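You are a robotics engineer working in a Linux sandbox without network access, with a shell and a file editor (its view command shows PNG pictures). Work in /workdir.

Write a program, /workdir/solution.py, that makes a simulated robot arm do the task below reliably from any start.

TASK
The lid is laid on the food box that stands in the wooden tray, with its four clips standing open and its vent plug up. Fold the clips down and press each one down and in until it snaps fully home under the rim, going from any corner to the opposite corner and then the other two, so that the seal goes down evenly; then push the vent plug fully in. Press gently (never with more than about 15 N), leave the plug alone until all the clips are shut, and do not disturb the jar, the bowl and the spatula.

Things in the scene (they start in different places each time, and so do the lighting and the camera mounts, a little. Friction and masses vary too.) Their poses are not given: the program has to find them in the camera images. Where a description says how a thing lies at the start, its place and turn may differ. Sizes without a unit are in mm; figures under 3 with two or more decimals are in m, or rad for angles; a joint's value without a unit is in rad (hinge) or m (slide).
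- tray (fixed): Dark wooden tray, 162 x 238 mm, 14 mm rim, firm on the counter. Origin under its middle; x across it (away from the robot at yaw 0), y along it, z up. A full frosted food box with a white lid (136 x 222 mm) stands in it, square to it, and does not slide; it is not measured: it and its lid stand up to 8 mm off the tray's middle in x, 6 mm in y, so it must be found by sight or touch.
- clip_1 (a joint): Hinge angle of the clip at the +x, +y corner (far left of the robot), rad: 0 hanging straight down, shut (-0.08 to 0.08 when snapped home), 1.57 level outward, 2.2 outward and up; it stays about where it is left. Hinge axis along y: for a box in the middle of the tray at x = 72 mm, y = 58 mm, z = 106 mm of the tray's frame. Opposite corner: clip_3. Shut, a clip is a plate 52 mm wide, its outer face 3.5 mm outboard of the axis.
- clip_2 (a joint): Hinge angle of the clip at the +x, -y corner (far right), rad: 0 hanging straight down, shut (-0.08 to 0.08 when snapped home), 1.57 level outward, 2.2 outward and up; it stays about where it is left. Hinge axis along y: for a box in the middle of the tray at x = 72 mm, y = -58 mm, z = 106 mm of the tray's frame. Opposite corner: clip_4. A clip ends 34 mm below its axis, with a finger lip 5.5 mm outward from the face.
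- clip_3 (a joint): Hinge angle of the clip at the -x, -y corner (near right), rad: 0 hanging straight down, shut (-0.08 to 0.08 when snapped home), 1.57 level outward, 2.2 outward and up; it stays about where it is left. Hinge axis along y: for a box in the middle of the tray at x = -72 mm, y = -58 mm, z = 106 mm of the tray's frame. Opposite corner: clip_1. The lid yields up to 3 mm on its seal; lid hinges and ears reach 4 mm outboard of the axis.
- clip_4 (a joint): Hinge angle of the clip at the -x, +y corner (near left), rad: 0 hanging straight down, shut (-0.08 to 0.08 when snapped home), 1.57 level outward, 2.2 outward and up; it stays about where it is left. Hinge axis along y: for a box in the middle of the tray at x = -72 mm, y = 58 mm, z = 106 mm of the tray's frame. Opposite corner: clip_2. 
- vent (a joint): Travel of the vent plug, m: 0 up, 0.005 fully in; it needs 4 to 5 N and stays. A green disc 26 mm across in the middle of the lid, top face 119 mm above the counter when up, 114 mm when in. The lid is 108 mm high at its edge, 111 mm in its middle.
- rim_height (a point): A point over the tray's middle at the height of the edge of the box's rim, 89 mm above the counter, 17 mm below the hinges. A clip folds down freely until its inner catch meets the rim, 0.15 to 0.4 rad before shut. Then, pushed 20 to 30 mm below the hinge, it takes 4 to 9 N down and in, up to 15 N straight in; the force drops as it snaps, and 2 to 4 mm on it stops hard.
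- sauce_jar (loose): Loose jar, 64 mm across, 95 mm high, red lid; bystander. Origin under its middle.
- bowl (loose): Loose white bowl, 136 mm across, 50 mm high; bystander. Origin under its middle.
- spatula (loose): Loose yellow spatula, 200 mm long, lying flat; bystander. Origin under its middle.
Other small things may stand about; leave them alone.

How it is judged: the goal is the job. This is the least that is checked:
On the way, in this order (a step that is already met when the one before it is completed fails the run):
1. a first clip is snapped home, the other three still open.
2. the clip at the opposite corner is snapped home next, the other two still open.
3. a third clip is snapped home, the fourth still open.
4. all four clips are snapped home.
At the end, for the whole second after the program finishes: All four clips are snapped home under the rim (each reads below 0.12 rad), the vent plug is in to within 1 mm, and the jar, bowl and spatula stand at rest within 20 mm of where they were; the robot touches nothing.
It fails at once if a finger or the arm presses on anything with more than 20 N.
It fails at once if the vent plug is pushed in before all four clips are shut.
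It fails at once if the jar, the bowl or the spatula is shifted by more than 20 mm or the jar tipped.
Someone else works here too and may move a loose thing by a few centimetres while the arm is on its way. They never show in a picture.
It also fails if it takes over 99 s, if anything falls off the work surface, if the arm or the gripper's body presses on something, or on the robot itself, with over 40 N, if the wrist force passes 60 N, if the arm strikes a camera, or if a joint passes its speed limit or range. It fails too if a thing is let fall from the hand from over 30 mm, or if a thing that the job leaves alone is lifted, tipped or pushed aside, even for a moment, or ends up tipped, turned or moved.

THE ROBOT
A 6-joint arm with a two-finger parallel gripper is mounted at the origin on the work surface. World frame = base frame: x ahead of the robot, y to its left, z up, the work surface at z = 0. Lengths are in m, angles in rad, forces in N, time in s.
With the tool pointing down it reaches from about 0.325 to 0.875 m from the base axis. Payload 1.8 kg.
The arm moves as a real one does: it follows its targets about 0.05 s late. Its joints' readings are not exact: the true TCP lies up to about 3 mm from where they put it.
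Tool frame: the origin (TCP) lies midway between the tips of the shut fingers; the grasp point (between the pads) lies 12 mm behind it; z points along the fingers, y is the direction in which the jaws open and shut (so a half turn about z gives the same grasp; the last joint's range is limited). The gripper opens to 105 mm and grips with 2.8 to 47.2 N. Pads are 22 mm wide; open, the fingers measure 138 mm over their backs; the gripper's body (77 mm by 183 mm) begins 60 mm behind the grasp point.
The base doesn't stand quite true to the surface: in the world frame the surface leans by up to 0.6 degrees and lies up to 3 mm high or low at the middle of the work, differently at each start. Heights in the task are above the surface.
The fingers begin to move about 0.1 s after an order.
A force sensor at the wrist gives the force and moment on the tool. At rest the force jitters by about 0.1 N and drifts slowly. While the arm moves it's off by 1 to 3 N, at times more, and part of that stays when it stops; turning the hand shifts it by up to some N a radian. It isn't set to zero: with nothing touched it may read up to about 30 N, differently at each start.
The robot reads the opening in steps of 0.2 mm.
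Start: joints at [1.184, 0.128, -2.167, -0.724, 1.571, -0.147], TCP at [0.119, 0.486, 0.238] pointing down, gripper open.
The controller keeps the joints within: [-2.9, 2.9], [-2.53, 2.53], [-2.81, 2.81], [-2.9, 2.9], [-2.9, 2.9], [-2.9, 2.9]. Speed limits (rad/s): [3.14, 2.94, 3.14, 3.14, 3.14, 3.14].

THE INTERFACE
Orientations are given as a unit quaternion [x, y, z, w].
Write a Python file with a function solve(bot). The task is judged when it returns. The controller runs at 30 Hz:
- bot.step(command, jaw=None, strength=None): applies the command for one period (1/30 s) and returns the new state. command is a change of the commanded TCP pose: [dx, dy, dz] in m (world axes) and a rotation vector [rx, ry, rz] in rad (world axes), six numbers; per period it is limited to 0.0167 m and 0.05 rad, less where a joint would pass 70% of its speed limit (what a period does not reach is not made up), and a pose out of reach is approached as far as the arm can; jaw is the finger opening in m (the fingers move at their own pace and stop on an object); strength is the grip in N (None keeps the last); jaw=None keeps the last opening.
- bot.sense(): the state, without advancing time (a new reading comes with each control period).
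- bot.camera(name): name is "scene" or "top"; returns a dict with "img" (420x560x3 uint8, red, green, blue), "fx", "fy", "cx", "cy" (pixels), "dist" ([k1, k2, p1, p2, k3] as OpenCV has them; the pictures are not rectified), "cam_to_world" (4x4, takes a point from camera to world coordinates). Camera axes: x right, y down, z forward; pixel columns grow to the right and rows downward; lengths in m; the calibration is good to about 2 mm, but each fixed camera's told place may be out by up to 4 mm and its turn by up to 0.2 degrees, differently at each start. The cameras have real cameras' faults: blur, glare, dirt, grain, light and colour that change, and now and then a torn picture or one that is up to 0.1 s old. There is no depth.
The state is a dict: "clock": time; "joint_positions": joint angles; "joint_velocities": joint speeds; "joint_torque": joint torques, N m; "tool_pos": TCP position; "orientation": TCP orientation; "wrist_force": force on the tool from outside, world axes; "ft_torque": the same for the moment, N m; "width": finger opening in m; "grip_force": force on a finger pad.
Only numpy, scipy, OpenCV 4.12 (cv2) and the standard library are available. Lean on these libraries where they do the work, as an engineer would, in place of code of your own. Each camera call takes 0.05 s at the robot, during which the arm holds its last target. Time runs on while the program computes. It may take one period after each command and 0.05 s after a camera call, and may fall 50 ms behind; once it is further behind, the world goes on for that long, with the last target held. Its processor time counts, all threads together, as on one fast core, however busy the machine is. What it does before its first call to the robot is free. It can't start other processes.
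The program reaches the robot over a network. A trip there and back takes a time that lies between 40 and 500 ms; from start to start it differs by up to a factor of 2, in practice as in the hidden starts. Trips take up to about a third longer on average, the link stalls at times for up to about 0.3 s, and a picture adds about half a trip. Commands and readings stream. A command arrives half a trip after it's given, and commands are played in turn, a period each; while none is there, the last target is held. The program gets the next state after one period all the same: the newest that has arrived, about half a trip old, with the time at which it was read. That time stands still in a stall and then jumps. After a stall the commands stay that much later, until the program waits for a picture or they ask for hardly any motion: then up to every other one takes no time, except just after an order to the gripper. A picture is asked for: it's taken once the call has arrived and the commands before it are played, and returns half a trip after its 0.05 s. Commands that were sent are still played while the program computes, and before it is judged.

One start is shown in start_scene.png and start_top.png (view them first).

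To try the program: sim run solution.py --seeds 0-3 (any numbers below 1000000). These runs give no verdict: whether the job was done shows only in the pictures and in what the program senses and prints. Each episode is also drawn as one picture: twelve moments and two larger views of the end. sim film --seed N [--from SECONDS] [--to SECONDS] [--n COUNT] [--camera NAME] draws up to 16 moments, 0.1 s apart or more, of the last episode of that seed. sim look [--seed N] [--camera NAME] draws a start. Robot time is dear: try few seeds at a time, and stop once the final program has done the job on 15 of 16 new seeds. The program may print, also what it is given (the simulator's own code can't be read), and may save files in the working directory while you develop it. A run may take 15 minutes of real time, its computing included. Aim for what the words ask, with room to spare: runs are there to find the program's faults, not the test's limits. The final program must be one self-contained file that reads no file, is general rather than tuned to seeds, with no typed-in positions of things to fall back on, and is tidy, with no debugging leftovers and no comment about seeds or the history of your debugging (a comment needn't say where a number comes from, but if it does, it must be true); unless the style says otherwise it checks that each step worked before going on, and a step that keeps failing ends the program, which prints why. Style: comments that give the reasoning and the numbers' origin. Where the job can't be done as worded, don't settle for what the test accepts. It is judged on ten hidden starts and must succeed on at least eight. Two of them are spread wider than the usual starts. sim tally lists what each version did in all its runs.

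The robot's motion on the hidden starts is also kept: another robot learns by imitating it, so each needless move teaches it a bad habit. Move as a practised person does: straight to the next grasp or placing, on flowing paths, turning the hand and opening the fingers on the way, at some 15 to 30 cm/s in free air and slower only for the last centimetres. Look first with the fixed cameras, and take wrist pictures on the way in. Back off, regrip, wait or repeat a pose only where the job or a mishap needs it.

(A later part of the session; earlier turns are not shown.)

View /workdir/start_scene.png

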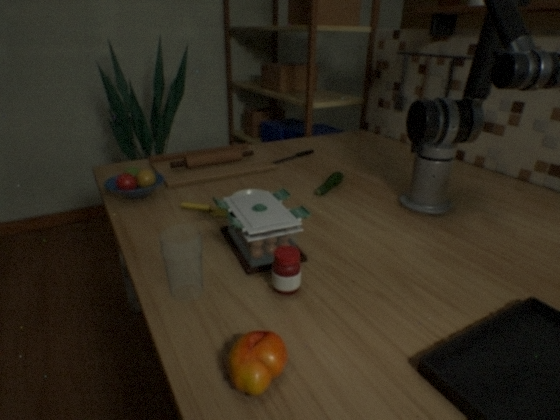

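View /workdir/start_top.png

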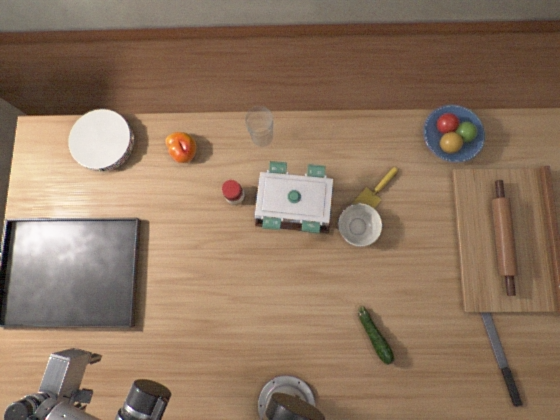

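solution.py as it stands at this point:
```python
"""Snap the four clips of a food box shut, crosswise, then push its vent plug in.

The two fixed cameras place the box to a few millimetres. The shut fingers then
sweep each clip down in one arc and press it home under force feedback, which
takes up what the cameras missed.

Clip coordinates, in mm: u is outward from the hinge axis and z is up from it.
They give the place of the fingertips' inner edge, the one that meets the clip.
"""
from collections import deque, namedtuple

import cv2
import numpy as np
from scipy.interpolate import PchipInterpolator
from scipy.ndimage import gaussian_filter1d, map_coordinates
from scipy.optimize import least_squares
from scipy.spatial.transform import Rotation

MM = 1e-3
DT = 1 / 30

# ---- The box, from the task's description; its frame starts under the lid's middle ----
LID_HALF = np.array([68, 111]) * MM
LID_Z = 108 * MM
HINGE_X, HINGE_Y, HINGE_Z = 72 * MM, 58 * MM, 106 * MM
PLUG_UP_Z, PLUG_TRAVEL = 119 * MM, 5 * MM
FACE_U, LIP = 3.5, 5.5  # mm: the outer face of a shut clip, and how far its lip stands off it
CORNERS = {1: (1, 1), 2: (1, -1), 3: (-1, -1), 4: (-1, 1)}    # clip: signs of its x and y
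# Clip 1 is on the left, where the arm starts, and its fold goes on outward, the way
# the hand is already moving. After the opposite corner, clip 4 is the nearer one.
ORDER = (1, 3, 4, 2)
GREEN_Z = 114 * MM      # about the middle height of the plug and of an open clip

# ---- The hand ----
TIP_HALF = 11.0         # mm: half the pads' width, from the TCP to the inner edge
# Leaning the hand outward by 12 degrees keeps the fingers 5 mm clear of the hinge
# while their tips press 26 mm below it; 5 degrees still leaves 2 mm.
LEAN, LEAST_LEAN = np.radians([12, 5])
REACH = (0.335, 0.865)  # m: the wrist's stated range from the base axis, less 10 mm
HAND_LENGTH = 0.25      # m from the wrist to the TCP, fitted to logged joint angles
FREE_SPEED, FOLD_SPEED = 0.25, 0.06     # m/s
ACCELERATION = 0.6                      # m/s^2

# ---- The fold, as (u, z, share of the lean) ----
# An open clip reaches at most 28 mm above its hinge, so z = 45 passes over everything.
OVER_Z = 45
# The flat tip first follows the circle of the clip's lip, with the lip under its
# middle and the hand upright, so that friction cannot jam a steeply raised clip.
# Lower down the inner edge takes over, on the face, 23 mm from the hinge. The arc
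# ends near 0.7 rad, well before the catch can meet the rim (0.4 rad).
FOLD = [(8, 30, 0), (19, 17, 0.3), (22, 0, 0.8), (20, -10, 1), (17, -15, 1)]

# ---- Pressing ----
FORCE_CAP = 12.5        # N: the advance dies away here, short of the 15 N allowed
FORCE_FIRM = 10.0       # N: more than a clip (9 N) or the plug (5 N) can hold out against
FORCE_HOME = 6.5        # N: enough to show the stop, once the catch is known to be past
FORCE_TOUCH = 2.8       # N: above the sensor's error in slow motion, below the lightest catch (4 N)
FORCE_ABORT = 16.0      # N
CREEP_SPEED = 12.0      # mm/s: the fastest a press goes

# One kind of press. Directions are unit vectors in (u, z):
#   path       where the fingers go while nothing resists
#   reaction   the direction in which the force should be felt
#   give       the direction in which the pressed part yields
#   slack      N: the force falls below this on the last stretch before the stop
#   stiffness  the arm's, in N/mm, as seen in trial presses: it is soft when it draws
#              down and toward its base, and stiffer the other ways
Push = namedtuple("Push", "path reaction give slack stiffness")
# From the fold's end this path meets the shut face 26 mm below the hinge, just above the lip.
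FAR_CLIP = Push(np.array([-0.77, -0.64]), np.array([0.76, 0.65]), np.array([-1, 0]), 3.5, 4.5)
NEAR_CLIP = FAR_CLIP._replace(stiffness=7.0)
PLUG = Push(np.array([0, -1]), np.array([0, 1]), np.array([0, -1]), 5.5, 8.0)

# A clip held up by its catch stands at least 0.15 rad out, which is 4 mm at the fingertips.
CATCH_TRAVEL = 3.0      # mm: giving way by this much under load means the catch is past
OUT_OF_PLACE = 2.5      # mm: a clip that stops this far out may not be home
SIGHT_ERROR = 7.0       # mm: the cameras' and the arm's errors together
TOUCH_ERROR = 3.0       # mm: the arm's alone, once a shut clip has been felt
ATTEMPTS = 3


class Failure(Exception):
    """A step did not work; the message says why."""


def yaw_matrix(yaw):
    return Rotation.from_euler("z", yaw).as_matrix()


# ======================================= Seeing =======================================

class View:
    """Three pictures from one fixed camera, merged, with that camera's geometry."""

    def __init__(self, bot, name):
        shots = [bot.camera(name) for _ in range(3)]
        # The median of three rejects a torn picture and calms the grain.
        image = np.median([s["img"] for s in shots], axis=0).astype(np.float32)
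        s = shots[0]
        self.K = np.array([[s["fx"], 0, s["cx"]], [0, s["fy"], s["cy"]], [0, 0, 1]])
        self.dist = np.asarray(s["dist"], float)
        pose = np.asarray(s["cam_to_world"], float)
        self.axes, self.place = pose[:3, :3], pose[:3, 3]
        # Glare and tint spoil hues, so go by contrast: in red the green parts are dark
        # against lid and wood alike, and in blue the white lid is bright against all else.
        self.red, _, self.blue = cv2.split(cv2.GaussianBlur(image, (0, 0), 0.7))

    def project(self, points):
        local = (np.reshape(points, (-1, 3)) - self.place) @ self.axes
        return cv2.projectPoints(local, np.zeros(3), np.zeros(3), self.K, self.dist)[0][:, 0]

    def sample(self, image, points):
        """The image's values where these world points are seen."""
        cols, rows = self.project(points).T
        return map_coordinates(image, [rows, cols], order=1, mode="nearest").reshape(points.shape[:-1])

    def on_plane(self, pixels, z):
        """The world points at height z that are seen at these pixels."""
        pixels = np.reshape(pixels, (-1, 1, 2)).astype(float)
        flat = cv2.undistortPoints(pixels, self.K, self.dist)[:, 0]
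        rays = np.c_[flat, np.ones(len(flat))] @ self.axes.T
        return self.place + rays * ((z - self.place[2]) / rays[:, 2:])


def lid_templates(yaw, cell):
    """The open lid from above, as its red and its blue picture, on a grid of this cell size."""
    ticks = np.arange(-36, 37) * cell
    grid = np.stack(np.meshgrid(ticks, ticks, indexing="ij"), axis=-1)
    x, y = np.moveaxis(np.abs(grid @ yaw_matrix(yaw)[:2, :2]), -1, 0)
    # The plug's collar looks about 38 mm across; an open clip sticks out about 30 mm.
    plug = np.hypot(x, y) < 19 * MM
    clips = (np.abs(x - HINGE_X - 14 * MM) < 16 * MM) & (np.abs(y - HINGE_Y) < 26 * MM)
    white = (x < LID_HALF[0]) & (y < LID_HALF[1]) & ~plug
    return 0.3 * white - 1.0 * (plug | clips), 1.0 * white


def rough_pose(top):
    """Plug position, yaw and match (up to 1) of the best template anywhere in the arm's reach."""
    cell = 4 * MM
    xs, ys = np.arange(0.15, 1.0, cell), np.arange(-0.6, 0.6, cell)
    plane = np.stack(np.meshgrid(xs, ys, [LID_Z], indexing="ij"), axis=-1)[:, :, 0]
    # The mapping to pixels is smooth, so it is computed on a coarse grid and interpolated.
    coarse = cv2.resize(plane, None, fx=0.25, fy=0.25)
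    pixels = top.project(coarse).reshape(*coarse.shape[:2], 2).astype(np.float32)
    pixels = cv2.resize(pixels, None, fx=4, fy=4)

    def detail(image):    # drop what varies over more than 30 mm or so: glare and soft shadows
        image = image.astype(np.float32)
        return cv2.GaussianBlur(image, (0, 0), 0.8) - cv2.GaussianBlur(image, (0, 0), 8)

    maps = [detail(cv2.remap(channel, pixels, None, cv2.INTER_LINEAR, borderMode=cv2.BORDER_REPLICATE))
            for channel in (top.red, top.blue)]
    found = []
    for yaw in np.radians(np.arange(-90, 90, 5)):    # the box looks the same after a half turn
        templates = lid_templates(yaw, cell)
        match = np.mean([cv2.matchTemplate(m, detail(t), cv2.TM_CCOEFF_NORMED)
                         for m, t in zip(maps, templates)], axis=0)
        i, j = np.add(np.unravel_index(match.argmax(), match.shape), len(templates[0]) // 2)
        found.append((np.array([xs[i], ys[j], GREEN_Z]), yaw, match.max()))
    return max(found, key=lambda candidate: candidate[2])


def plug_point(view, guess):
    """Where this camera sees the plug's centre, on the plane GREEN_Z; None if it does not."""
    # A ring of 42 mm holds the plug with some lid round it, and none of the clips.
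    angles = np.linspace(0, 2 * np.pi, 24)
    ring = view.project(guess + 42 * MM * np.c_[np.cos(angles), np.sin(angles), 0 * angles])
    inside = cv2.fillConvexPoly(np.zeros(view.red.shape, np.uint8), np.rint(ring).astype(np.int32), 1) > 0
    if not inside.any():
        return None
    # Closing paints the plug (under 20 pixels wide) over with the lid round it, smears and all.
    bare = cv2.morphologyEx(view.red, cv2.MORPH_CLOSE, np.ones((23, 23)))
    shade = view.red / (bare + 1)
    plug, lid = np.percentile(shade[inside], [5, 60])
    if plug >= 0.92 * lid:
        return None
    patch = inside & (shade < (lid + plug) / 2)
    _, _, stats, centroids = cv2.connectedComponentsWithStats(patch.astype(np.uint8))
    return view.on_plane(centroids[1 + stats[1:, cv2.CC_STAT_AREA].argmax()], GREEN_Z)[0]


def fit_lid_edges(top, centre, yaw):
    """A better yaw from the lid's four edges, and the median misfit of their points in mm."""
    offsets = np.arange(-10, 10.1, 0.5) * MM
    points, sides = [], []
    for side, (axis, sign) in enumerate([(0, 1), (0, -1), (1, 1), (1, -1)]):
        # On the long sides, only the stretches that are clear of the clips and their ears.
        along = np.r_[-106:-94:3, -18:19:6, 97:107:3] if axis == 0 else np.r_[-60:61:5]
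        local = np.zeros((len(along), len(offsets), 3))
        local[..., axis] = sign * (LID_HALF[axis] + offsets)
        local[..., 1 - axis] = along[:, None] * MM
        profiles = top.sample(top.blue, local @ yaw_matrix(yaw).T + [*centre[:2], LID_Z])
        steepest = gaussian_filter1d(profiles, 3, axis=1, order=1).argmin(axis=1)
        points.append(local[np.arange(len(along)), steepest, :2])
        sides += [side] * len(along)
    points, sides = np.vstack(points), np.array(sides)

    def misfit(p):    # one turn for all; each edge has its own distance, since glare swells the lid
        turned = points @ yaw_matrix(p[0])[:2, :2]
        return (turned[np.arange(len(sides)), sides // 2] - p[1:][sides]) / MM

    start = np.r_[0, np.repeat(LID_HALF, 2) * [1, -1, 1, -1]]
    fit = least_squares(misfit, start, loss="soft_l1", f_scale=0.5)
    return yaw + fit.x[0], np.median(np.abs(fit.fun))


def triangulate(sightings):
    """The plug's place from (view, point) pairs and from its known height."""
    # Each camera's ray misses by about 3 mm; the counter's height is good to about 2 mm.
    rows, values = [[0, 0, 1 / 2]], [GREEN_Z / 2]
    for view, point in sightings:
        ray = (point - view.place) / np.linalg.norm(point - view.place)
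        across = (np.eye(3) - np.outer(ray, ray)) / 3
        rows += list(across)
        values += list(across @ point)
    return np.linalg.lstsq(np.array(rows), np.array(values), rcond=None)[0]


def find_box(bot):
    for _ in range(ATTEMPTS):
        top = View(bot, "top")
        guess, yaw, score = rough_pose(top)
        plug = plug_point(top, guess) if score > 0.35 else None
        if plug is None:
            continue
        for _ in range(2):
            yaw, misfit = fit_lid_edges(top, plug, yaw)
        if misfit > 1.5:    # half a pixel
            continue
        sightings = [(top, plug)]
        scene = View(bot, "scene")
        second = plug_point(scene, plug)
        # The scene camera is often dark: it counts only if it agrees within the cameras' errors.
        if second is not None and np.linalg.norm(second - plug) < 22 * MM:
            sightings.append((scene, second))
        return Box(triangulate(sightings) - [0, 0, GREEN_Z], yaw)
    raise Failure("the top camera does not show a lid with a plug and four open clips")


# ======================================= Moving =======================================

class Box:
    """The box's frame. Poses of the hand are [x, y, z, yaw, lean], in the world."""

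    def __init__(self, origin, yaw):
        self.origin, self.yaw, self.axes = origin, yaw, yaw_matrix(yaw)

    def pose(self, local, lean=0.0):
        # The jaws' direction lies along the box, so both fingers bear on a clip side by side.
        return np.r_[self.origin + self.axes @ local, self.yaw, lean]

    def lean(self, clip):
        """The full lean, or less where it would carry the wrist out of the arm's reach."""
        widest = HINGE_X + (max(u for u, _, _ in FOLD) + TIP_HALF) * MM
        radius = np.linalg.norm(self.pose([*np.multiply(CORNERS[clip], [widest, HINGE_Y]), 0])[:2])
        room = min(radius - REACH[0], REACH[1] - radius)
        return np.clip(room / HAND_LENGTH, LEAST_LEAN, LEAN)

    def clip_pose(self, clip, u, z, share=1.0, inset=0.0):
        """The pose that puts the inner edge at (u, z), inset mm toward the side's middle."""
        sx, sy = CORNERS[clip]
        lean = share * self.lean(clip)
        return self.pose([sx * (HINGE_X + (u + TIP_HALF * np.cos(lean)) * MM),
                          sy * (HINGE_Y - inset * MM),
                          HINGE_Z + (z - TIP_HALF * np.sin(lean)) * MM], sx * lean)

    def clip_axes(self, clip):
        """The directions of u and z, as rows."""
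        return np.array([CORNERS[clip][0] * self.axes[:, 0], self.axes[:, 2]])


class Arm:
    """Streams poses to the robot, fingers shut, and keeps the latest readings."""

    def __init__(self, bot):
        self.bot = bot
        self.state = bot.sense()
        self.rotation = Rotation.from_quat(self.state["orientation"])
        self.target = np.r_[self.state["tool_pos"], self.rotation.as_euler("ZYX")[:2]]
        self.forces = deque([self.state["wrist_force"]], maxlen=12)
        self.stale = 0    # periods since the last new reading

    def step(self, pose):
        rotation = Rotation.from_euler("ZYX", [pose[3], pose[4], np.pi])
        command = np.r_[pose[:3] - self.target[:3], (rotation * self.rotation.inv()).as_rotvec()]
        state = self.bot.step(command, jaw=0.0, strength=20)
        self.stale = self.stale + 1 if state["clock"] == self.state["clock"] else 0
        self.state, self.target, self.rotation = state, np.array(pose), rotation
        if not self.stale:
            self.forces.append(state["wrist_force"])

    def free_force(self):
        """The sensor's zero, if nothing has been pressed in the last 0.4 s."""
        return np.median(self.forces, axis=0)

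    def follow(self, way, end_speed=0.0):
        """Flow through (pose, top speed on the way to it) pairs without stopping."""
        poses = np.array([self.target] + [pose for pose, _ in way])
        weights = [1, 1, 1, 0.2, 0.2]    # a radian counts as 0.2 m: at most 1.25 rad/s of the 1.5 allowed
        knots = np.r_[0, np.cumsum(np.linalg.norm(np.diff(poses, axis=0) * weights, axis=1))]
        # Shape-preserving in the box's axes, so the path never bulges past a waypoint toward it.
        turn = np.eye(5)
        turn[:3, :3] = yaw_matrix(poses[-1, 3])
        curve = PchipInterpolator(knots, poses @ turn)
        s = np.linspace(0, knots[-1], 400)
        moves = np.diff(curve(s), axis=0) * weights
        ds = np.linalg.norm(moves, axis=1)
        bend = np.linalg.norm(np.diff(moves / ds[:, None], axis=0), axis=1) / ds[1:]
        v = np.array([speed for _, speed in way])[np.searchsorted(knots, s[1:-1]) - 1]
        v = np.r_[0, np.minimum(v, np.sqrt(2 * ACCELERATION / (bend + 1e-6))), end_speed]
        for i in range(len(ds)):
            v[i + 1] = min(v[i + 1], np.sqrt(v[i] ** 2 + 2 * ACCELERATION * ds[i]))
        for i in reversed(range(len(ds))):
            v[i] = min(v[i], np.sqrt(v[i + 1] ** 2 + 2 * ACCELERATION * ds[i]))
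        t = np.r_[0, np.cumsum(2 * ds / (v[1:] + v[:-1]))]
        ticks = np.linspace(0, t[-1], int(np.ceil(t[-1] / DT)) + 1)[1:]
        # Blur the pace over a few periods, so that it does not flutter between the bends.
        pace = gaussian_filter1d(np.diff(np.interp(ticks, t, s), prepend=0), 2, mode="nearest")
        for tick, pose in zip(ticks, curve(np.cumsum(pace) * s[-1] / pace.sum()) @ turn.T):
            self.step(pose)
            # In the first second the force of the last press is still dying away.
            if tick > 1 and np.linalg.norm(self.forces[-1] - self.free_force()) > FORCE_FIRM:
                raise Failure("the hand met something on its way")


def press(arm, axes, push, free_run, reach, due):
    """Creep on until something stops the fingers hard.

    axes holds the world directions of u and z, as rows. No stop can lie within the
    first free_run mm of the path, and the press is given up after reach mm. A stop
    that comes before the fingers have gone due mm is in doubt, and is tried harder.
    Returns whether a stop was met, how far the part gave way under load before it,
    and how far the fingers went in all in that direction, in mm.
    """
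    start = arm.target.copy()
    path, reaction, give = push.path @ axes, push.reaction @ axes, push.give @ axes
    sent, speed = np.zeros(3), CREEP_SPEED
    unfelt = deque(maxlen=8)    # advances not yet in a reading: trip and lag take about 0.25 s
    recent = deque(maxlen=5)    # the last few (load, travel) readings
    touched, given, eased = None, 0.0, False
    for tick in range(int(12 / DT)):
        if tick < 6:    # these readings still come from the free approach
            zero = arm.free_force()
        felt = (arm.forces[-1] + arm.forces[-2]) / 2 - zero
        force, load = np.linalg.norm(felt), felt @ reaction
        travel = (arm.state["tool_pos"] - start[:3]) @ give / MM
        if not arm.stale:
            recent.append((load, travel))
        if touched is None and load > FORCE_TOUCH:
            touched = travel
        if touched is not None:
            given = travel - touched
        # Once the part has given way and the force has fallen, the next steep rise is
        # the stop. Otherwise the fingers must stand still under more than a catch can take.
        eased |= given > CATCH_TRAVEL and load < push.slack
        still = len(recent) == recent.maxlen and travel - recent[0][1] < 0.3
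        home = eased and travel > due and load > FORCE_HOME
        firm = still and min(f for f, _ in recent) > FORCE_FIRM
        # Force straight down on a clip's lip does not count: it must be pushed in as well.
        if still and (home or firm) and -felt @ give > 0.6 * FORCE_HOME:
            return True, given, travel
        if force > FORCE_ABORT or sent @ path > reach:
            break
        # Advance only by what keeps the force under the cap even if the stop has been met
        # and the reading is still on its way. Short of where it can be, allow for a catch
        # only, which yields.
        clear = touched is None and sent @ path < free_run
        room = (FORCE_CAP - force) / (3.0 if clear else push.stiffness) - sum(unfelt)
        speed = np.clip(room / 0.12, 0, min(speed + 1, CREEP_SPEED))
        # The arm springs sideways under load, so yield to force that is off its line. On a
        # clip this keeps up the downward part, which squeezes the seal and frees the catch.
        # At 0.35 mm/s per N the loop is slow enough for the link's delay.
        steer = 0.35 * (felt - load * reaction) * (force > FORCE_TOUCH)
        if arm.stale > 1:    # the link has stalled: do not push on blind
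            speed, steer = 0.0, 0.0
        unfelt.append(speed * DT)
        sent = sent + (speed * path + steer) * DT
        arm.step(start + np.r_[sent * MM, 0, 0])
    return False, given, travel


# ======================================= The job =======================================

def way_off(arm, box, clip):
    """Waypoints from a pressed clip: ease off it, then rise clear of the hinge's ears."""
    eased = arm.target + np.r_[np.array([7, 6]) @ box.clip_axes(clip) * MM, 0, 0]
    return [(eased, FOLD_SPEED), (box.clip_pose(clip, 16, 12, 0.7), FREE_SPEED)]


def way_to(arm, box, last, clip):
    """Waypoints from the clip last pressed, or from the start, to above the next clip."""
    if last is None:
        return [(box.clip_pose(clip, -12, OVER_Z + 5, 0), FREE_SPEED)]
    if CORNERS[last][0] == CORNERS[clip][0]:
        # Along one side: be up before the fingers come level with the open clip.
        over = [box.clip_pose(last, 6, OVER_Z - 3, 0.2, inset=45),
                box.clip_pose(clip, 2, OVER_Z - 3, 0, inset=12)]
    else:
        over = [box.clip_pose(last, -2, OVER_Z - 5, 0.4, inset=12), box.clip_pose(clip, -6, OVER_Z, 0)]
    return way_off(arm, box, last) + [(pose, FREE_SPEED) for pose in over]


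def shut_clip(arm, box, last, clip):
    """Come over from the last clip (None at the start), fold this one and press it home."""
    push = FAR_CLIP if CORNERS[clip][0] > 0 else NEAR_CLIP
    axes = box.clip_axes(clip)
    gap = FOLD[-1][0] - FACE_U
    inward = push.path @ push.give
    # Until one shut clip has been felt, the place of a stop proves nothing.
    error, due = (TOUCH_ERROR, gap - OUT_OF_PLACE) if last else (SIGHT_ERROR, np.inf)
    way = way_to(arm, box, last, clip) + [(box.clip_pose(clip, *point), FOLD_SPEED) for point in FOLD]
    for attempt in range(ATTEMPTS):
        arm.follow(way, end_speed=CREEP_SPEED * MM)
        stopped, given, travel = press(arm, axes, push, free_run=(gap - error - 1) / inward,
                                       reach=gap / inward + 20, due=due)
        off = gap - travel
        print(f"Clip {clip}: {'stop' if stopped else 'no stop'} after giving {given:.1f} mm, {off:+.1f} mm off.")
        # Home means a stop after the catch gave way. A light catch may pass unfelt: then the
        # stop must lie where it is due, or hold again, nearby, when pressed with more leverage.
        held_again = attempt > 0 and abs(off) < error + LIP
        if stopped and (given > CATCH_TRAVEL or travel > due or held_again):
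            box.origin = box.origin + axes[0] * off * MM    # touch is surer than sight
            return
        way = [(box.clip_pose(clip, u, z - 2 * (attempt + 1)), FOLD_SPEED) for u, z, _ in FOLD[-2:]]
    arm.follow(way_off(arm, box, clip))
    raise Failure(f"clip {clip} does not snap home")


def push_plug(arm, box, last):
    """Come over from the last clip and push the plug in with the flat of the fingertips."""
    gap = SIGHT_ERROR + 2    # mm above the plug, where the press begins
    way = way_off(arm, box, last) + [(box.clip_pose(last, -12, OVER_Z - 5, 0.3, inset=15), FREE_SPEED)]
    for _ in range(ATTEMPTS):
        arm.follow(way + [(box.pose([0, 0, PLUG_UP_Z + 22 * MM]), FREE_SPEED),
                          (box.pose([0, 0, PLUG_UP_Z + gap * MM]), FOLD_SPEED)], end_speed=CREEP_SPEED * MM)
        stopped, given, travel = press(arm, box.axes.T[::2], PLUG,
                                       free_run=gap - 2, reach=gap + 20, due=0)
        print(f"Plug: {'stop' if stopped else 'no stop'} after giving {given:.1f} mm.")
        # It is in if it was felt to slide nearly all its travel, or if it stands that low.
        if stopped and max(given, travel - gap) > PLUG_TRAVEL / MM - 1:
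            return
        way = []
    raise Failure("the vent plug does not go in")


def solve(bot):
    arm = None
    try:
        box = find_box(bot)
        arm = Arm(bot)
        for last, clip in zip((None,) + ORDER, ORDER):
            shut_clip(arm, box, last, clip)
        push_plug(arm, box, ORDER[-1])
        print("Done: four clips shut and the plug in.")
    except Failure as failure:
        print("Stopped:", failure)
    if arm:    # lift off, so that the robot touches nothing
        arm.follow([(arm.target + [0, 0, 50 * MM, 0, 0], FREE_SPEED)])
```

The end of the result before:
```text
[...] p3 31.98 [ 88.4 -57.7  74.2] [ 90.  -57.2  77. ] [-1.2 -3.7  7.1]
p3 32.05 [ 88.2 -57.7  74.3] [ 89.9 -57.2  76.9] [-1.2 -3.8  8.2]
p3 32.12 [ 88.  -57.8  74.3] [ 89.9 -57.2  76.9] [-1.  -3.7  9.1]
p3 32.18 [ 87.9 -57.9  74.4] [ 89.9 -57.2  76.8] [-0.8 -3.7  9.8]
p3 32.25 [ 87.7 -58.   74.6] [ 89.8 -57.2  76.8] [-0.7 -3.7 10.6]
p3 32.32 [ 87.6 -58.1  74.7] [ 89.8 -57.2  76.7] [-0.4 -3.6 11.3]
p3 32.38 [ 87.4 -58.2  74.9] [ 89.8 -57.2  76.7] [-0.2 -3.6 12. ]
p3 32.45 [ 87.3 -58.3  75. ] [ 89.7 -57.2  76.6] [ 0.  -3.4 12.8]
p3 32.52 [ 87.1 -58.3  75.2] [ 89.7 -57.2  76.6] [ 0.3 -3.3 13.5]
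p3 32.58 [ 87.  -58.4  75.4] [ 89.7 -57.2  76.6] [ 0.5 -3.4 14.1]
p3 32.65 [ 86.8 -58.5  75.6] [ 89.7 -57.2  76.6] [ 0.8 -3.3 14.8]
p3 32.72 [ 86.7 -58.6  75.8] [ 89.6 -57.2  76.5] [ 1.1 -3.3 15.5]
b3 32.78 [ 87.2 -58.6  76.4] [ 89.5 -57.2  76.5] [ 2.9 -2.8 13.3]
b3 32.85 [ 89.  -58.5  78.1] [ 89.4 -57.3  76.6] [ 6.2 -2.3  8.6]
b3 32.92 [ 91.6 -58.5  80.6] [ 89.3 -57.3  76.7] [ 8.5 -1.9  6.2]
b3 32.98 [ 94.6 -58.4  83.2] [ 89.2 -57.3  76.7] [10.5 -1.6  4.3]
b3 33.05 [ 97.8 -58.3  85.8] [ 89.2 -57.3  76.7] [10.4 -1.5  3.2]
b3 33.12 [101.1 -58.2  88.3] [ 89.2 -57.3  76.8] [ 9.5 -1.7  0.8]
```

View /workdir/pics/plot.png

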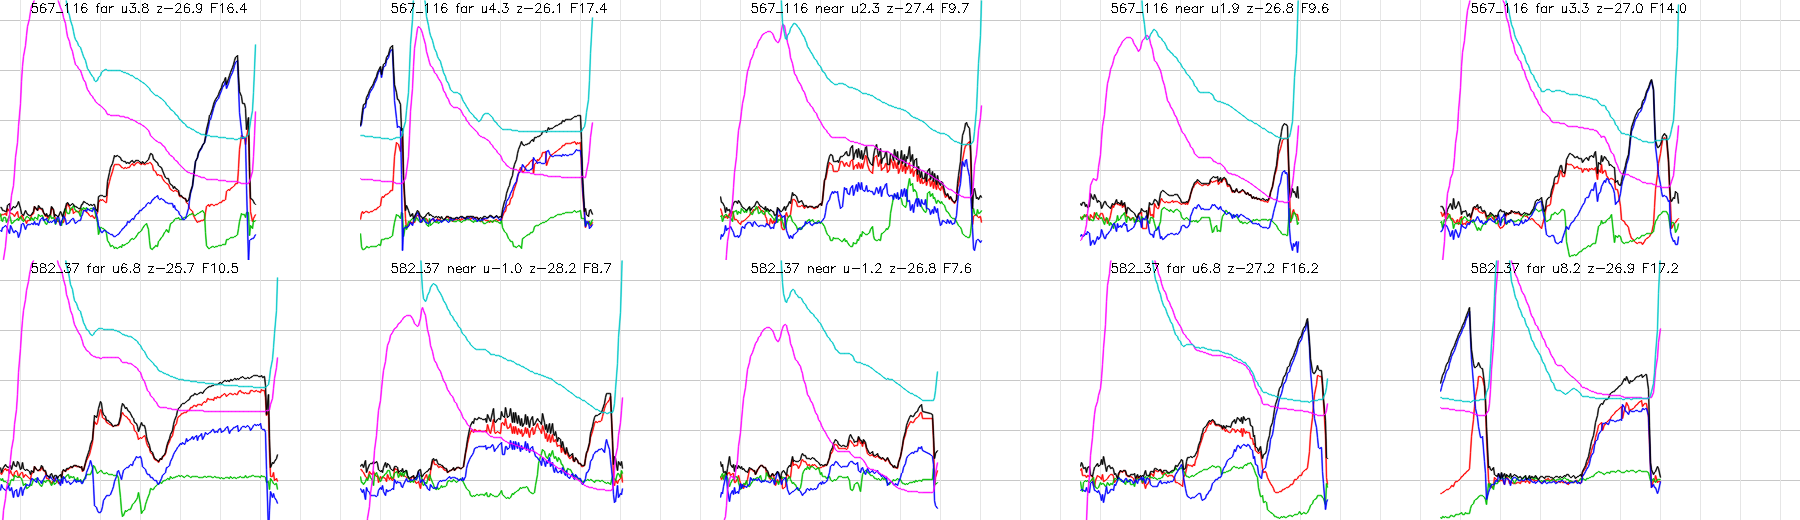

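```bash
cd /workdir; python3 - <<'E'
s=open('solution.py').read()
def r(a,b):
    global s
    assert a in s,a
    s=s.replace(a,b)
r("[-0.77, -0.64]","[-0.8, -0.6]");s=s.replace("26 mm below","25 mm below");r("hinge, just above the lip.","hinge, about 4 mm above the lip.")
r("OUT_OF_PLACE = 2.5","OUT_OF_PLACE = 1.5")
r('''        home = eased and travel > due and load > FORCE_HOME
        firm = still and min(f for f, _ in recent) > FORCE_FIRM
        # Force straight down on a clip's lip does not count: it must be pushed in as well.
        if still and (home or firm) and -felt @ give > 0.6 * FORCE_HOME:
''','''        home = eased and travel > due and force > FORCE_HOME
        # Force straight down on a clip's lip does not try its catch: a good part must be inward.
        firm = still and min(f for f, _ in recent) > FORCE_FIRM and -felt @ give > 0.4 * FORCE_FIRM
        if firm or (home and still):
''')
r("np.clip(room / 0.12, 0, min","np.clip(room / 0.12, -2, min")
r('''(force > FORCE_TOUCH)
''','''(force > FORCE_TOUCH)
        steer -= max(steer @ give, 0) * give    # only the capped advance may push further in
''')
r("Advance only by what keeps","Advance (or draw back) by what keeps")
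open('solution.py','w').write(s)
E
mv data/r_* old/; cat solution.py devtail.py > dev.py; sim run dev.py --seeds 200-200;  sim run dev.py --seeds 204-204
run(){ (cat solution.py; echo "
_f0=find_box
def find_box(bot):
    b=_f0(bot);b.origin=b.origin+b.axes@np.array($2)*MM;return b
$3"; cat devtail.py) > dev$1.py; sim run dev$1.py --seeds $1-$1; }
run 204 "[2,0,-3]" ""; run 1 "[-3,-4,4]" ""; python3 plot.py data/r_*
```

View /workdir/pics/plot.png

```text
seed 200: ran (38.28 s, 0.06 s of it while the program computed)
  peaks (forces smoothed over 0.04 s; joint_speed as a share of its limit): {'wrist_N': 11.59, 'joint_speed': 0.49}
  printed:
    Clip 1: stop after giving 5.8 mm, +3.3 mm off.
    Clip 3: stop after giving 6.1 mm, -1.0 mm off.
    Clip 4: stop after giving 4.6 mm, -0.3 mm off.
    Clip 2: stop after giving 5.6 mm, -1.4 mm off.
    Plug: stop after giving 5.1 mm.
    Done: four clips shut and the plug in.
    data/r_582_37.pkl -15.8 [ 5.824e-01  3.760e-02 -1.000e-04]
seed 200 drawn, picture: /workdir/pics/film_58_200.png
1 run
seed 204: ran (37.78 s, 0.05 s of it while the program computed)
  peaks (forces smoothed over 0.04 s; joint_speed as a share of its limit): {'wrist_N': 12.13, 'joint_speed': 0.5}
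  printed:
    Clip 1: stop after giving 6.3 mm, +0.3 mm off.
    Clip 3: stop after giving 6.5 mm, -0.8 mm off.
    Clip 4: stop after giving 4.8 mm, -0.4 mm off.
    Clip 2: stop after giving 5.6 mm, -1.6 mm off.
    Plug: stop after giving 4.6 mm.
    Done: four clips shut and the plug in.
    data/r_567_116.pkl -10.8 [ 5.672e-01  1.161e-01 -1.000e-04]
seed 204 drawn, picture: /workdir/pics/film_59_204.png
1 run
seed 204: ran (38.75 s, 0.05 s of it while the program computed)
  peaks (forces smoothed over 0.04 s; joint_speed as a share of its limit): {'wrist_N': 13.18, 'joint_speed': 0.5}
  printed:
    Clip 1: stop after giving 7.4 mm, -1.5 mm off.
    Clip 3: stop after giving 6.9 mm, -0.5 mm off.
    Clip 4: stop after giving 4.9 mm, -0.4 mm off.
    Clip 2: stop after giving 6.9 mm, -1.8 mm off.
    Plug: stop after giving 4.9 mm.
    Done: four clips shut and the plug in.
    data/r_569_115.pkl -10.8 [ 0.5692  0.1158 -0.0031]
seed 204 drawn, picture: /workdir/pics/film_60_204.png
1 run
seed 1: ran (41.11 s, 0.05 s of it while the program computed)
  peaks (forces smoothed over 0.04 s; joint_speed as a share of its limit): {'wrist_N': 12.87, 'joint_speed': 0.48}
  printed:
    Clip 1: stop after giving 3.9 mm, +7.1 mm off.
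    Clip 3: stop after giving 5.4 mm, -0.9 mm off.
    Clip 4: stop after giving 3.9 mm, +0.0 mm off.
    Clip 2: stop after giving 4.5 mm, -0.9 mm off.
    Plug: stop after giving 5.1 mm.
    Done: four clips shut and the plug in.
    data/r_561_26.pkl -39.5 [0.5613 0.0266 0.0026]
seed 1 drawn, picture: /workdir/pics/film_61_1.png
1 run
```

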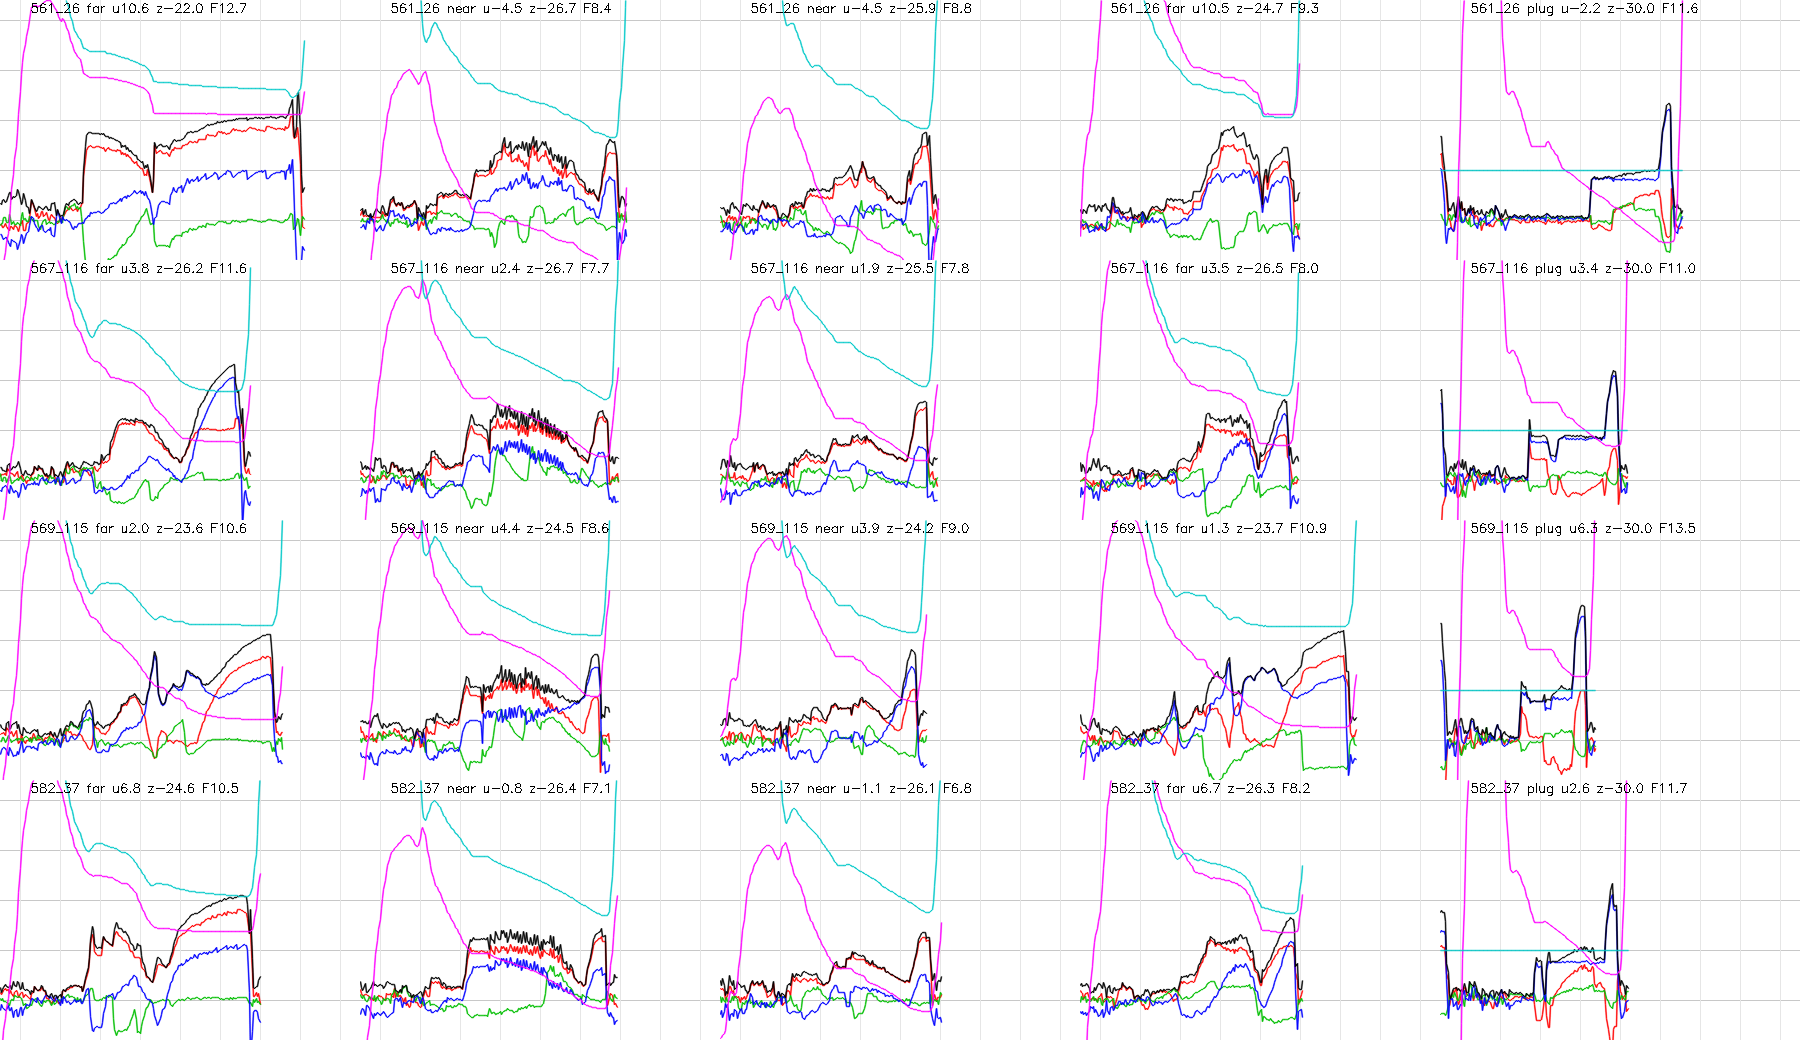

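```bash
cd /workdir; python3 - <<'E'
s=open('solution.py').read()
def r(a,b):
    global s
    assert a in s,a
    s=s.replace(a,b)
r('''FORCE_HOME = 6.5        # N: enough to show the stop, once the catch is known to be past
''','''FORCE_SNAPPED = 8.5     # N: enough to show the stop after a snap has been felt
FORCE_HOME = 6.5        # N: enough if, besides, the stop lies where it is due
''')
r('''        firm = still and min(f for f, _ in recent) > FORCE_FIRM and -felt @ give > 0.4 * FORCE_FIRM
        if firm or (home and still):
''','''        proof = FORCE_SNAPPED if eased else FORCE_FIRM
        firm = -felt @ give > 0.4 * proof and all(f > proof for f, _ in recent)
        if still and (home or firm):
''')
r("np.array([7, 6])","np.array([9, 5])")
open('solution.py','w').write(s)
E
sim run solution.py --seeds 300-307 | grep -v drawn; sed -n '/^# =* Moving/,$p' solution.py
```

```text
seed 300: ran (39.77 s, 0.07 s of it while the program computed)
  peaks (forces smoothed over 0.04 s; joint_speed as a share of its limit): {'wrist_N': 13.28, 'joint_speed': 0.58}
  printed:
    Clip 1: stop after giving 6.3 mm, -0.8 mm off.
    Clip 3: stop after giving 5.5 mm, -0.3 mm off.
    Clip 4: stop after giving 0.4 mm, -1.2 mm off.
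    Clip 2: stop after giving 4.5 mm, -2.1 mm off.
    Plug: stop after giving 5.1 mm.
    Done: four clips shut and the plug in.
seed 301: ran (38.48 s, 0.07 s of it while the program computed)
  peaks (forces smoothed over 0.04 s; joint_speed as a share of its limit): {'wrist_N': 12.45, 'joint_speed': 0.47}
  printed:
    Clip 1: stop after giving 5.2 mm, +2.1 mm off.
    Clip 3: stop after giving 5.8 mm, -0.5 mm off.
    Clip 4: stop after giving 4.4 mm, -0.5 mm off.
    Clip 2: stop after giving 4.7 mm, -1.3 mm off.
    Plug: stop after giving 5.1 mm.
    Done: four clips shut and the plug in.
seed 302: ran (38.85 s, 0.07 s of it while the program computed)
  peaks (forces smoothed over 0.04 s; joint_speed as a share of its limit): {'wrist_N': 13.46, 'joint_speed': 0.5}
  printed:
    Clip 1: stop after giving 6.5 mm, -1.7 mm off.
    Clip 3: stop after giving 5.9 mm, -0.9 mm off.
    Clip 4: stop after giving 4.0 mm, -0.6 mm off.
    Clip 2: stop after giving 5.6 mm, -1.8 mm off.
    Plug: stop after giving 5.1 mm.
    Done: four clips shut and the plug in.
seed 303: ran (38.04 s, 0.06 s of it while the program computed)
  peaks (forces smoothed over 0.04 s; joint_speed as a share of its limit): {'wrist_N': 11.84, 'joint_speed': 0.48}
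  printed:
    Clip 1: stop after giving 5.0 mm, +0.8 mm off.
    Clip 3: stop after giving 5.5 mm, -1.3 mm off.
    Clip 4: stop after giving 3.8 mm, +0.2 mm off.
    Clip 2: stop after giving 4.6 mm, -0.8 mm off.
    Plug: stop after giving 5.1 mm.
    Done: four clips shut and the plug in.
seed 304: ran (37.04 s, 0.07 s of it while the program computed)
  peaks (forces smoothed over 0.04 s; joint_speed as a share of its limit): {'wrist_N': 11.84, 'joint_speed': 0.52}
  printed:
    Clip 1: stop after giving 6.1 mm, -2.8 mm off.
    Clip 3: stop after giving 5.6 mm, -0.9 mm off.
    Clip 4: stop after giving 4.0 mm, -0.3 mm off.
    Clip 2: stop after giving 5.1 mm, -1.1 mm off.
    Plug: stop after giving 5.1 mm.
    Done: four clips shut and the plug in.
seed 305: ran (38.31 s, 0.06 s of it while the program computed)
  peaks (forces smoothed over 0.04 s; joint_speed as a share of its limit): {'wrist_N': 9.98, 'joint_speed': 0.41}
  printed:
    Clip 1: stop after giving 5.4 mm, +0.3 mm off.
    Clip 3: stop after giving 5.5 mm, -0.9 mm off.
    Clip 4: stop after giving 4.5 mm, -0.2 mm off.
    Clip 2: stop after giving 5.0 mm, -1.2 mm off.
    Plug: stop after giving 5.1 mm.
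    Done: four clips shut and the plug in.
seed 306: ran (41.59 s, 0.06 s of it while the program computed)
  peaks (forces smoothed over 0.04 s; joint_speed as a share of its limit): {'wrist_N': 15.98, 'joint_speed': 0.5}
  printed:
    Clip 1: stop after giving 6.5 mm, -0.7 mm off.
    Clip 3: stop after giving 6.2 mm, -0.8 mm off.
    Clip 4: stop after giving 4.9 mm, -0.3 mm off.
    Clip 2: stop after giving 5.6 mm, -1.1 mm off.
    Plug: stop after giving 5.1 mm.
    Done: four clips shut and the plug in.
seed 307: ran (37.74 s, 0.07 s of it while the program computed)
  peaks (forces smoothed over 0.04 s; joint_speed as a share of its limit): {'wrist_N': 12.19, 'joint_speed': 0.47}
  printed:
    Clip 1: stop after giving 5.9 mm, -1.3 mm off.
    Clip 3: stop after giving 5.8 mm, -1.1 mm off.
    Clip 4: stop after giving 4.5 mm, -0.1 mm off.
    Clip 2: stop after giving 5.1 mm, -1.0 mm off.
    Plug: stop after giving 5.1 mm.
    Done: four clips shut and the plug in.
8 run
# ======================================= Moving =======================================

class Box:
    """The box's frame. Poses of the hand are [x, y, z, yaw, lean], in the world."""

    def __init__(self, origin, yaw):
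        self.origin, self.yaw, self.axes = origin, yaw, yaw_matrix(yaw)

    def pose(self, local, lean=0.0):
        # The jaws' direction lies along the box, so both fingers bear on a clip side by side.
        return np.r_[self.origin + self.axes @ local, self.yaw, lean]

    def lean(self, clip):
        """The full lean, or less where it would carry the wrist out of the arm's reach."""
        widest = HINGE_X + (max(u for u, _, _ in FOLD) + TIP_HALF) * MM
        radius = np.linalg.norm(self.pose([*np.multiply(CORNERS[clip], [widest, HINGE_Y]), 0])[:2])
        room = min(radius - REACH[0], REACH[1] - radius)
        return np.clip(room / HAND_LENGTH, LEAST_LEAN, LEAN)

    def clip_pose(self, clip, u, z, share=1.0, inset=0.0):
        """The pose that puts the inner edge at (u, z), inset mm toward the side's middle."""
        sx, sy = CORNERS[clip]
        lean = share * self.lean(clip)
        return self.pose([sx * (HINGE_X + (u + TIP_HALF * np.cos(lean)) * MM),
                          sy * (HINGE_Y - inset * MM),
                          HINGE_Z + (z - TIP_HALF * np.sin(lean)) * MM], sx * lean)

    def clip_axes(self, clip):
        """The directions of u and z, as rows."""
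        return np.array([CORNERS[clip][0] * self.axes[:, 0], self.axes[:, 2]])


class Arm:
    """Streams poses to the robot, fingers shut, and keeps the latest readings."""

    def __init__(self, bot):
        self.bot = bot
        self.state = bot.sense()
        self.rotation = Rotation.from_quat(self.state["orientation"])
        self.target = np.r_[self.state["tool_pos"], self.rotation.as_euler("ZYX")[:2]]
        self.forces = deque([self.state["wrist_force"]], maxlen=12)
        self.stale = 0    # periods since the last new reading

    def step(self, pose):
        rotation = Rotation.from_euler("ZYX", [pose[3], pose[4], np.pi])
        command = np.r_[pose[:3] - self.target[:3], (rotation * self.rotation.inv()).as_rotvec()]
        state = self.bot.step(command, jaw=0.0, strength=20)
        self.stale = self.stale + 1 if state["clock"] == self.state["clock"] else 0
        self.state, self.target, self.rotation = state, np.array(pose), rotation
        if not self.stale:
            self.forces.append(state["wrist_force"])

    def free_force(self):
        """The sensor's zero, if nothing has been pressed in the last 0.4 s."""
        return np.median(self.forces, axis=0)

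    def follow(self, way, end_speed=0.0):
        """Flow through (pose, top speed on the way to it) pairs without stopping."""
        poses = np.array([self.target] + [pose for pose, _ in way])
        weights = [1, 1, 1, 0.2, 0.2]    # a radian counts as 0.2 m: at most 1.25 rad/s of the 1.5 allowed
        knots = np.r_[0, np.cumsum(np.linalg.norm(np.diff(poses, axis=0) * weights, axis=1))]
        # Shape-preserving in the box's axes, so the path never bulges past a waypoint toward it.
        turn = np.eye(5)
        turn[:3, :3] = yaw_matrix(poses[-1, 3])
        curve = PchipInterpolator(knots, poses @ turn)
        s = np.linspace(0, knots[-1], 400)
        moves = np.diff(curve(s), axis=0) * weights
        ds = np.linalg.norm(moves, axis=1)
        bend = np.linalg.norm(np.diff(moves / ds[:, None], axis=0), axis=1) / ds[1:]
        v = np.array([speed for _, speed in way])[np.searchsorted(knots, s[1:-1]) - 1]
        v = np.r_[0, np.minimum(v, np.sqrt(2 * ACCELERATION / (bend + 1e-6))), end_speed]
        for i in range(len(ds)):
            v[i + 1] = min(v[i + 1], np.sqrt(v[i] ** 2 + 2 * ACCELERATION * ds[i]))
        for i in reversed(range(len(ds))):
            v[i] = min(v[i], np.sqrt(v[i + 1] ** 2 + 2 * ACCELERATION * ds[i]))
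        t = np.r_[0, np.cumsum(2 * ds / (v[1:] + v[:-1]))]
        ticks = np.linspace(0, t[-1], int(np.ceil(t[-1] / DT)) + 1)[1:]
        # Blur the pace over a few periods, so that it does not flutter between the bends.
        pace = gaussian_filter1d(np.diff(np.interp(ticks, t, s), prepend=0), 2, mode="nearest")
        for tick, pose in zip(ticks, curve(np.cumsum(pace) * s[-1] / pace.sum()) @ turn.T):
            self.step(pose)
            # In the first second the force of the last press is still dying away.
            if tick > 1 and np.linalg.norm(self.forces[-1] - self.free_force()) > FORCE_FIRM:
                raise Failure("the hand met something on its way")


def press(arm, axes, push, free_run, reach, due):
    """Creep on until something stops the fingers hard.

    axes holds the world directions of u and z, as rows. No stop can lie within the
    first free_run mm of the path, and the press is given up after reach mm. A stop
    that comes before the fingers have gone due mm is in doubt, and is tried harder.
    Returns whether a stop was met, how far the part gave way under load before it,
    and how far the fingers went in all in that direction, in mm.
    """
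    start = arm.target.copy()
    path, reaction, give = push.path @ axes, push.reaction @ axes, push.give @ axes
    sent, speed = np.zeros(3), CREEP_SPEED
    unfelt = deque(maxlen=8)    # advances not yet in a reading: trip and lag take about 0.25 s
    recent = deque(maxlen=5)    # the last few (load, travel) readings
    touched, given, eased = None, 0.0, False
    for tick in range(int(12 / DT)):
        if tick < 6:    # these readings still come from the free approach
            zero = arm.free_force()
        felt = (arm.forces[-1] + arm.forces[-2]) / 2 - zero
        force, load = np.linalg.norm(felt), felt @ reaction
        travel = (arm.state["tool_pos"] - start[:3]) @ give / MM
        if not arm.stale:
            recent.append((load, travel))
        if touched is None and load > FORCE_TOUCH:
            touched = travel
        if touched is not None:
            given = travel - touched
        # Once the part has given way and the force has fallen, the next steep rise is
        # the stop. Otherwise the fingers must stand still under more than a catch can take.
        eased |= given > CATCH_TRAVEL and load < push.slack
        still = len(recent) == recent.maxlen and travel - recent[0][1] < 0.3
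        home = eased and travel > due and force > FORCE_HOME
        # Force straight down on a clip's lip does not try its catch: a good part must be inward.
        proof = FORCE_SNAPPED if eased else FORCE_FIRM
        firm = -felt @ give > 0.4 * proof and all(f > proof for f, _ in recent)
        if still and (home or firm):
            return True, given, travel
        if force > FORCE_ABORT or sent @ path > reach:
            break
        # Advance (or draw back) by what keeps the force under the cap even if the stop has been met
        # and the reading is still on its way. Short of where it can be, allow for a catch
        # only, which yields.
        clear = touched is None and sent @ path < free_run
        room = (FORCE_CAP - force) / (3.0 if clear else push.stiffness) - sum(unfelt)
        speed = np.clip(room / 0.12, -2, min(speed + 1, CREEP_SPEED))
        # The arm springs sideways under load, so yield to force that is off its line. On a
        # clip this keeps up the downward part, which squeezes the seal and frees the catch.
        # At 0.35 mm/s per N the loop is slow enough for the link's delay.
        steer = 0.35 * (felt - load * reaction) * (force > FORCE_TOUCH)
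        steer -= max(steer @ give, 0) * give    # only the capped advance may push further in
        if arm.stale > 1:    # the link has stalled: do not push on blind
            speed, steer = 0.0, 0.0
        unfelt.append(speed * DT)
        sent = sent + (speed * path + steer) * DT
        arm.step(start + np.r_[sent * MM, 0, 0])
    return False, given, travel


# ======================================= The job =======================================

def way_off(arm, box, clip):
    """Waypoints from a pressed clip: ease off it, then rise clear of the hinge's ears."""
    eased = arm.target + np.r_[np.array([9, 5]) @ box.clip_axes(clip) * MM, 0, 0]
    return [(eased, FOLD_SPEED), (box.clip_pose(clip, 16, 12, 0.7), FREE_SPEED)]


def way_to(arm, box, last, clip):
    """Waypoints from the clip last pressed, or from the start, to above the next clip."""
    if last is None:
        return [(box.clip_pose(clip, -12, OVER_Z + 5, 0), FREE_SPEED)]
    if CORNERS[last][0] == CORNERS[clip][0]:
        # Along one side: be up before the fingers come level with the open clip.
        over = [box.clip_pose(last, 6, OVER_Z - 3, 0.2, inset=45),
                box.clip_pose(clip, 2, OVER_Z - 3, 0, inset=12)]
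    else:
        over = [box.clip_pose(last, -2, OVER_Z - 5, 0.4, inset=12), box.clip_pose(clip, -6, OVER_Z, 0)]
    return way_off(arm, box, last) + [(pose, FREE_SPEED) for pose in over]


def shut_clip(arm, box, last, clip):
    """Come over from the last clip (None at the start), fold this one and press it home."""
    push = FAR_CLIP if CORNERS[clip][0] > 0 else NEAR_CLIP
    axes = box.clip_axes(clip)
    gap = FOLD[-1][0] - FACE_U
    inward = push.path @ push.give
    # Until one shut clip has been felt, the place of a stop proves nothing.
    error, due = (TOUCH_ERROR, gap - OUT_OF_PLACE) if last else (SIGHT_ERROR, np.inf)
    way = way_to(arm, box, last, clip) + [(box.clip_pose(clip, *point), FOLD_SPEED) for point in FOLD]
    for attempt in range(ATTEMPTS):
        arm.follow(way, end_speed=CREEP_SPEED * MM)
        stopped, given, travel = press(arm, axes, push, free_run=(gap - error - 1) / inward,
                                       reach=gap / inward + 20, due=due)
        off = gap - travel
        print(f"Clip {clip}: {'stop' if stopped else 'no stop'} after giving {given:.1f} mm, {off:+.1f} mm off.")
        # Home means a stop after the catch gave way. A light catch may pass unfelt: then the
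        # stop must lie where it is due, or hold again, nearby, when pressed with more leverage.
        held_again = attempt > 0 and abs(off) < error + LIP
        if stopped and (given > CATCH_TRAVEL or travel > due or held_again):
            box.origin = box.origin + axes[0] * off * MM    # touch is surer than sight
            return
        way = [(box.clip_pose(clip, u, z - 2 * (attempt + 1)), FOLD_SPEED) for u, z, _ in FOLD[-2:]]
    arm.follow(way_off(arm, box, clip))
    raise Failure(f"clip {clip} does not snap home")


def push_plug(arm, box, last):
    """Come over from the last clip and push the plug in with the flat of the fingertips."""
    gap = SIGHT_ERROR + 2    # mm above the plug, where the press begins
    way = way_off(arm, box, last) + [(box.clip_pose(last, -12, OVER_Z - 5, 0.3, inset=15), FREE_SPEED)]
    for _ in range(ATTEMPTS):
        arm.follow(way + [(box.pose([0, 0, PLUG_UP_Z + 22 * MM]), FREE_SPEED),
                          (box.pose([0, 0, PLUG_UP_Z + gap * MM]), FOLD_SPEED)], end_speed=CREEP_SPEED * MM)
        stopped, given, travel = press(arm, box.axes.T[::2], PLUG,
                                       free_run=gap - 2, reach=gap + 20, due=0)
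        print(f"Plug: {'stop' if stopped else 'no stop'} after giving {given:.1f} mm.")
        # It is in if it was felt to slide nearly all its travel, or if it stands that low.
        if stopped and max(given, travel - gap) > PLUG_TRAVEL / MM - 1:
            return
        way = []
    raise Failure("the vent plug does not go in")


def solve(bot):
    arm = None
    try:
        box = find_box(bot)
        arm = Arm(bot)
        for last, clip in zip((None,) + ORDER, ORDER):
            shut_clip(arm, box, last, clip)
        push_plug(arm, box, ORDER[-1])
        print("Done: four clips shut and the plug in.")
    except Failure as failure:
        print("Stopped:", failure)
    if arm:    # lift off, so that the robot touches nothing
        arm.follow([(arm.target + [0, 0, 50 * MM, 0, 0], FREE_SPEED)])
```

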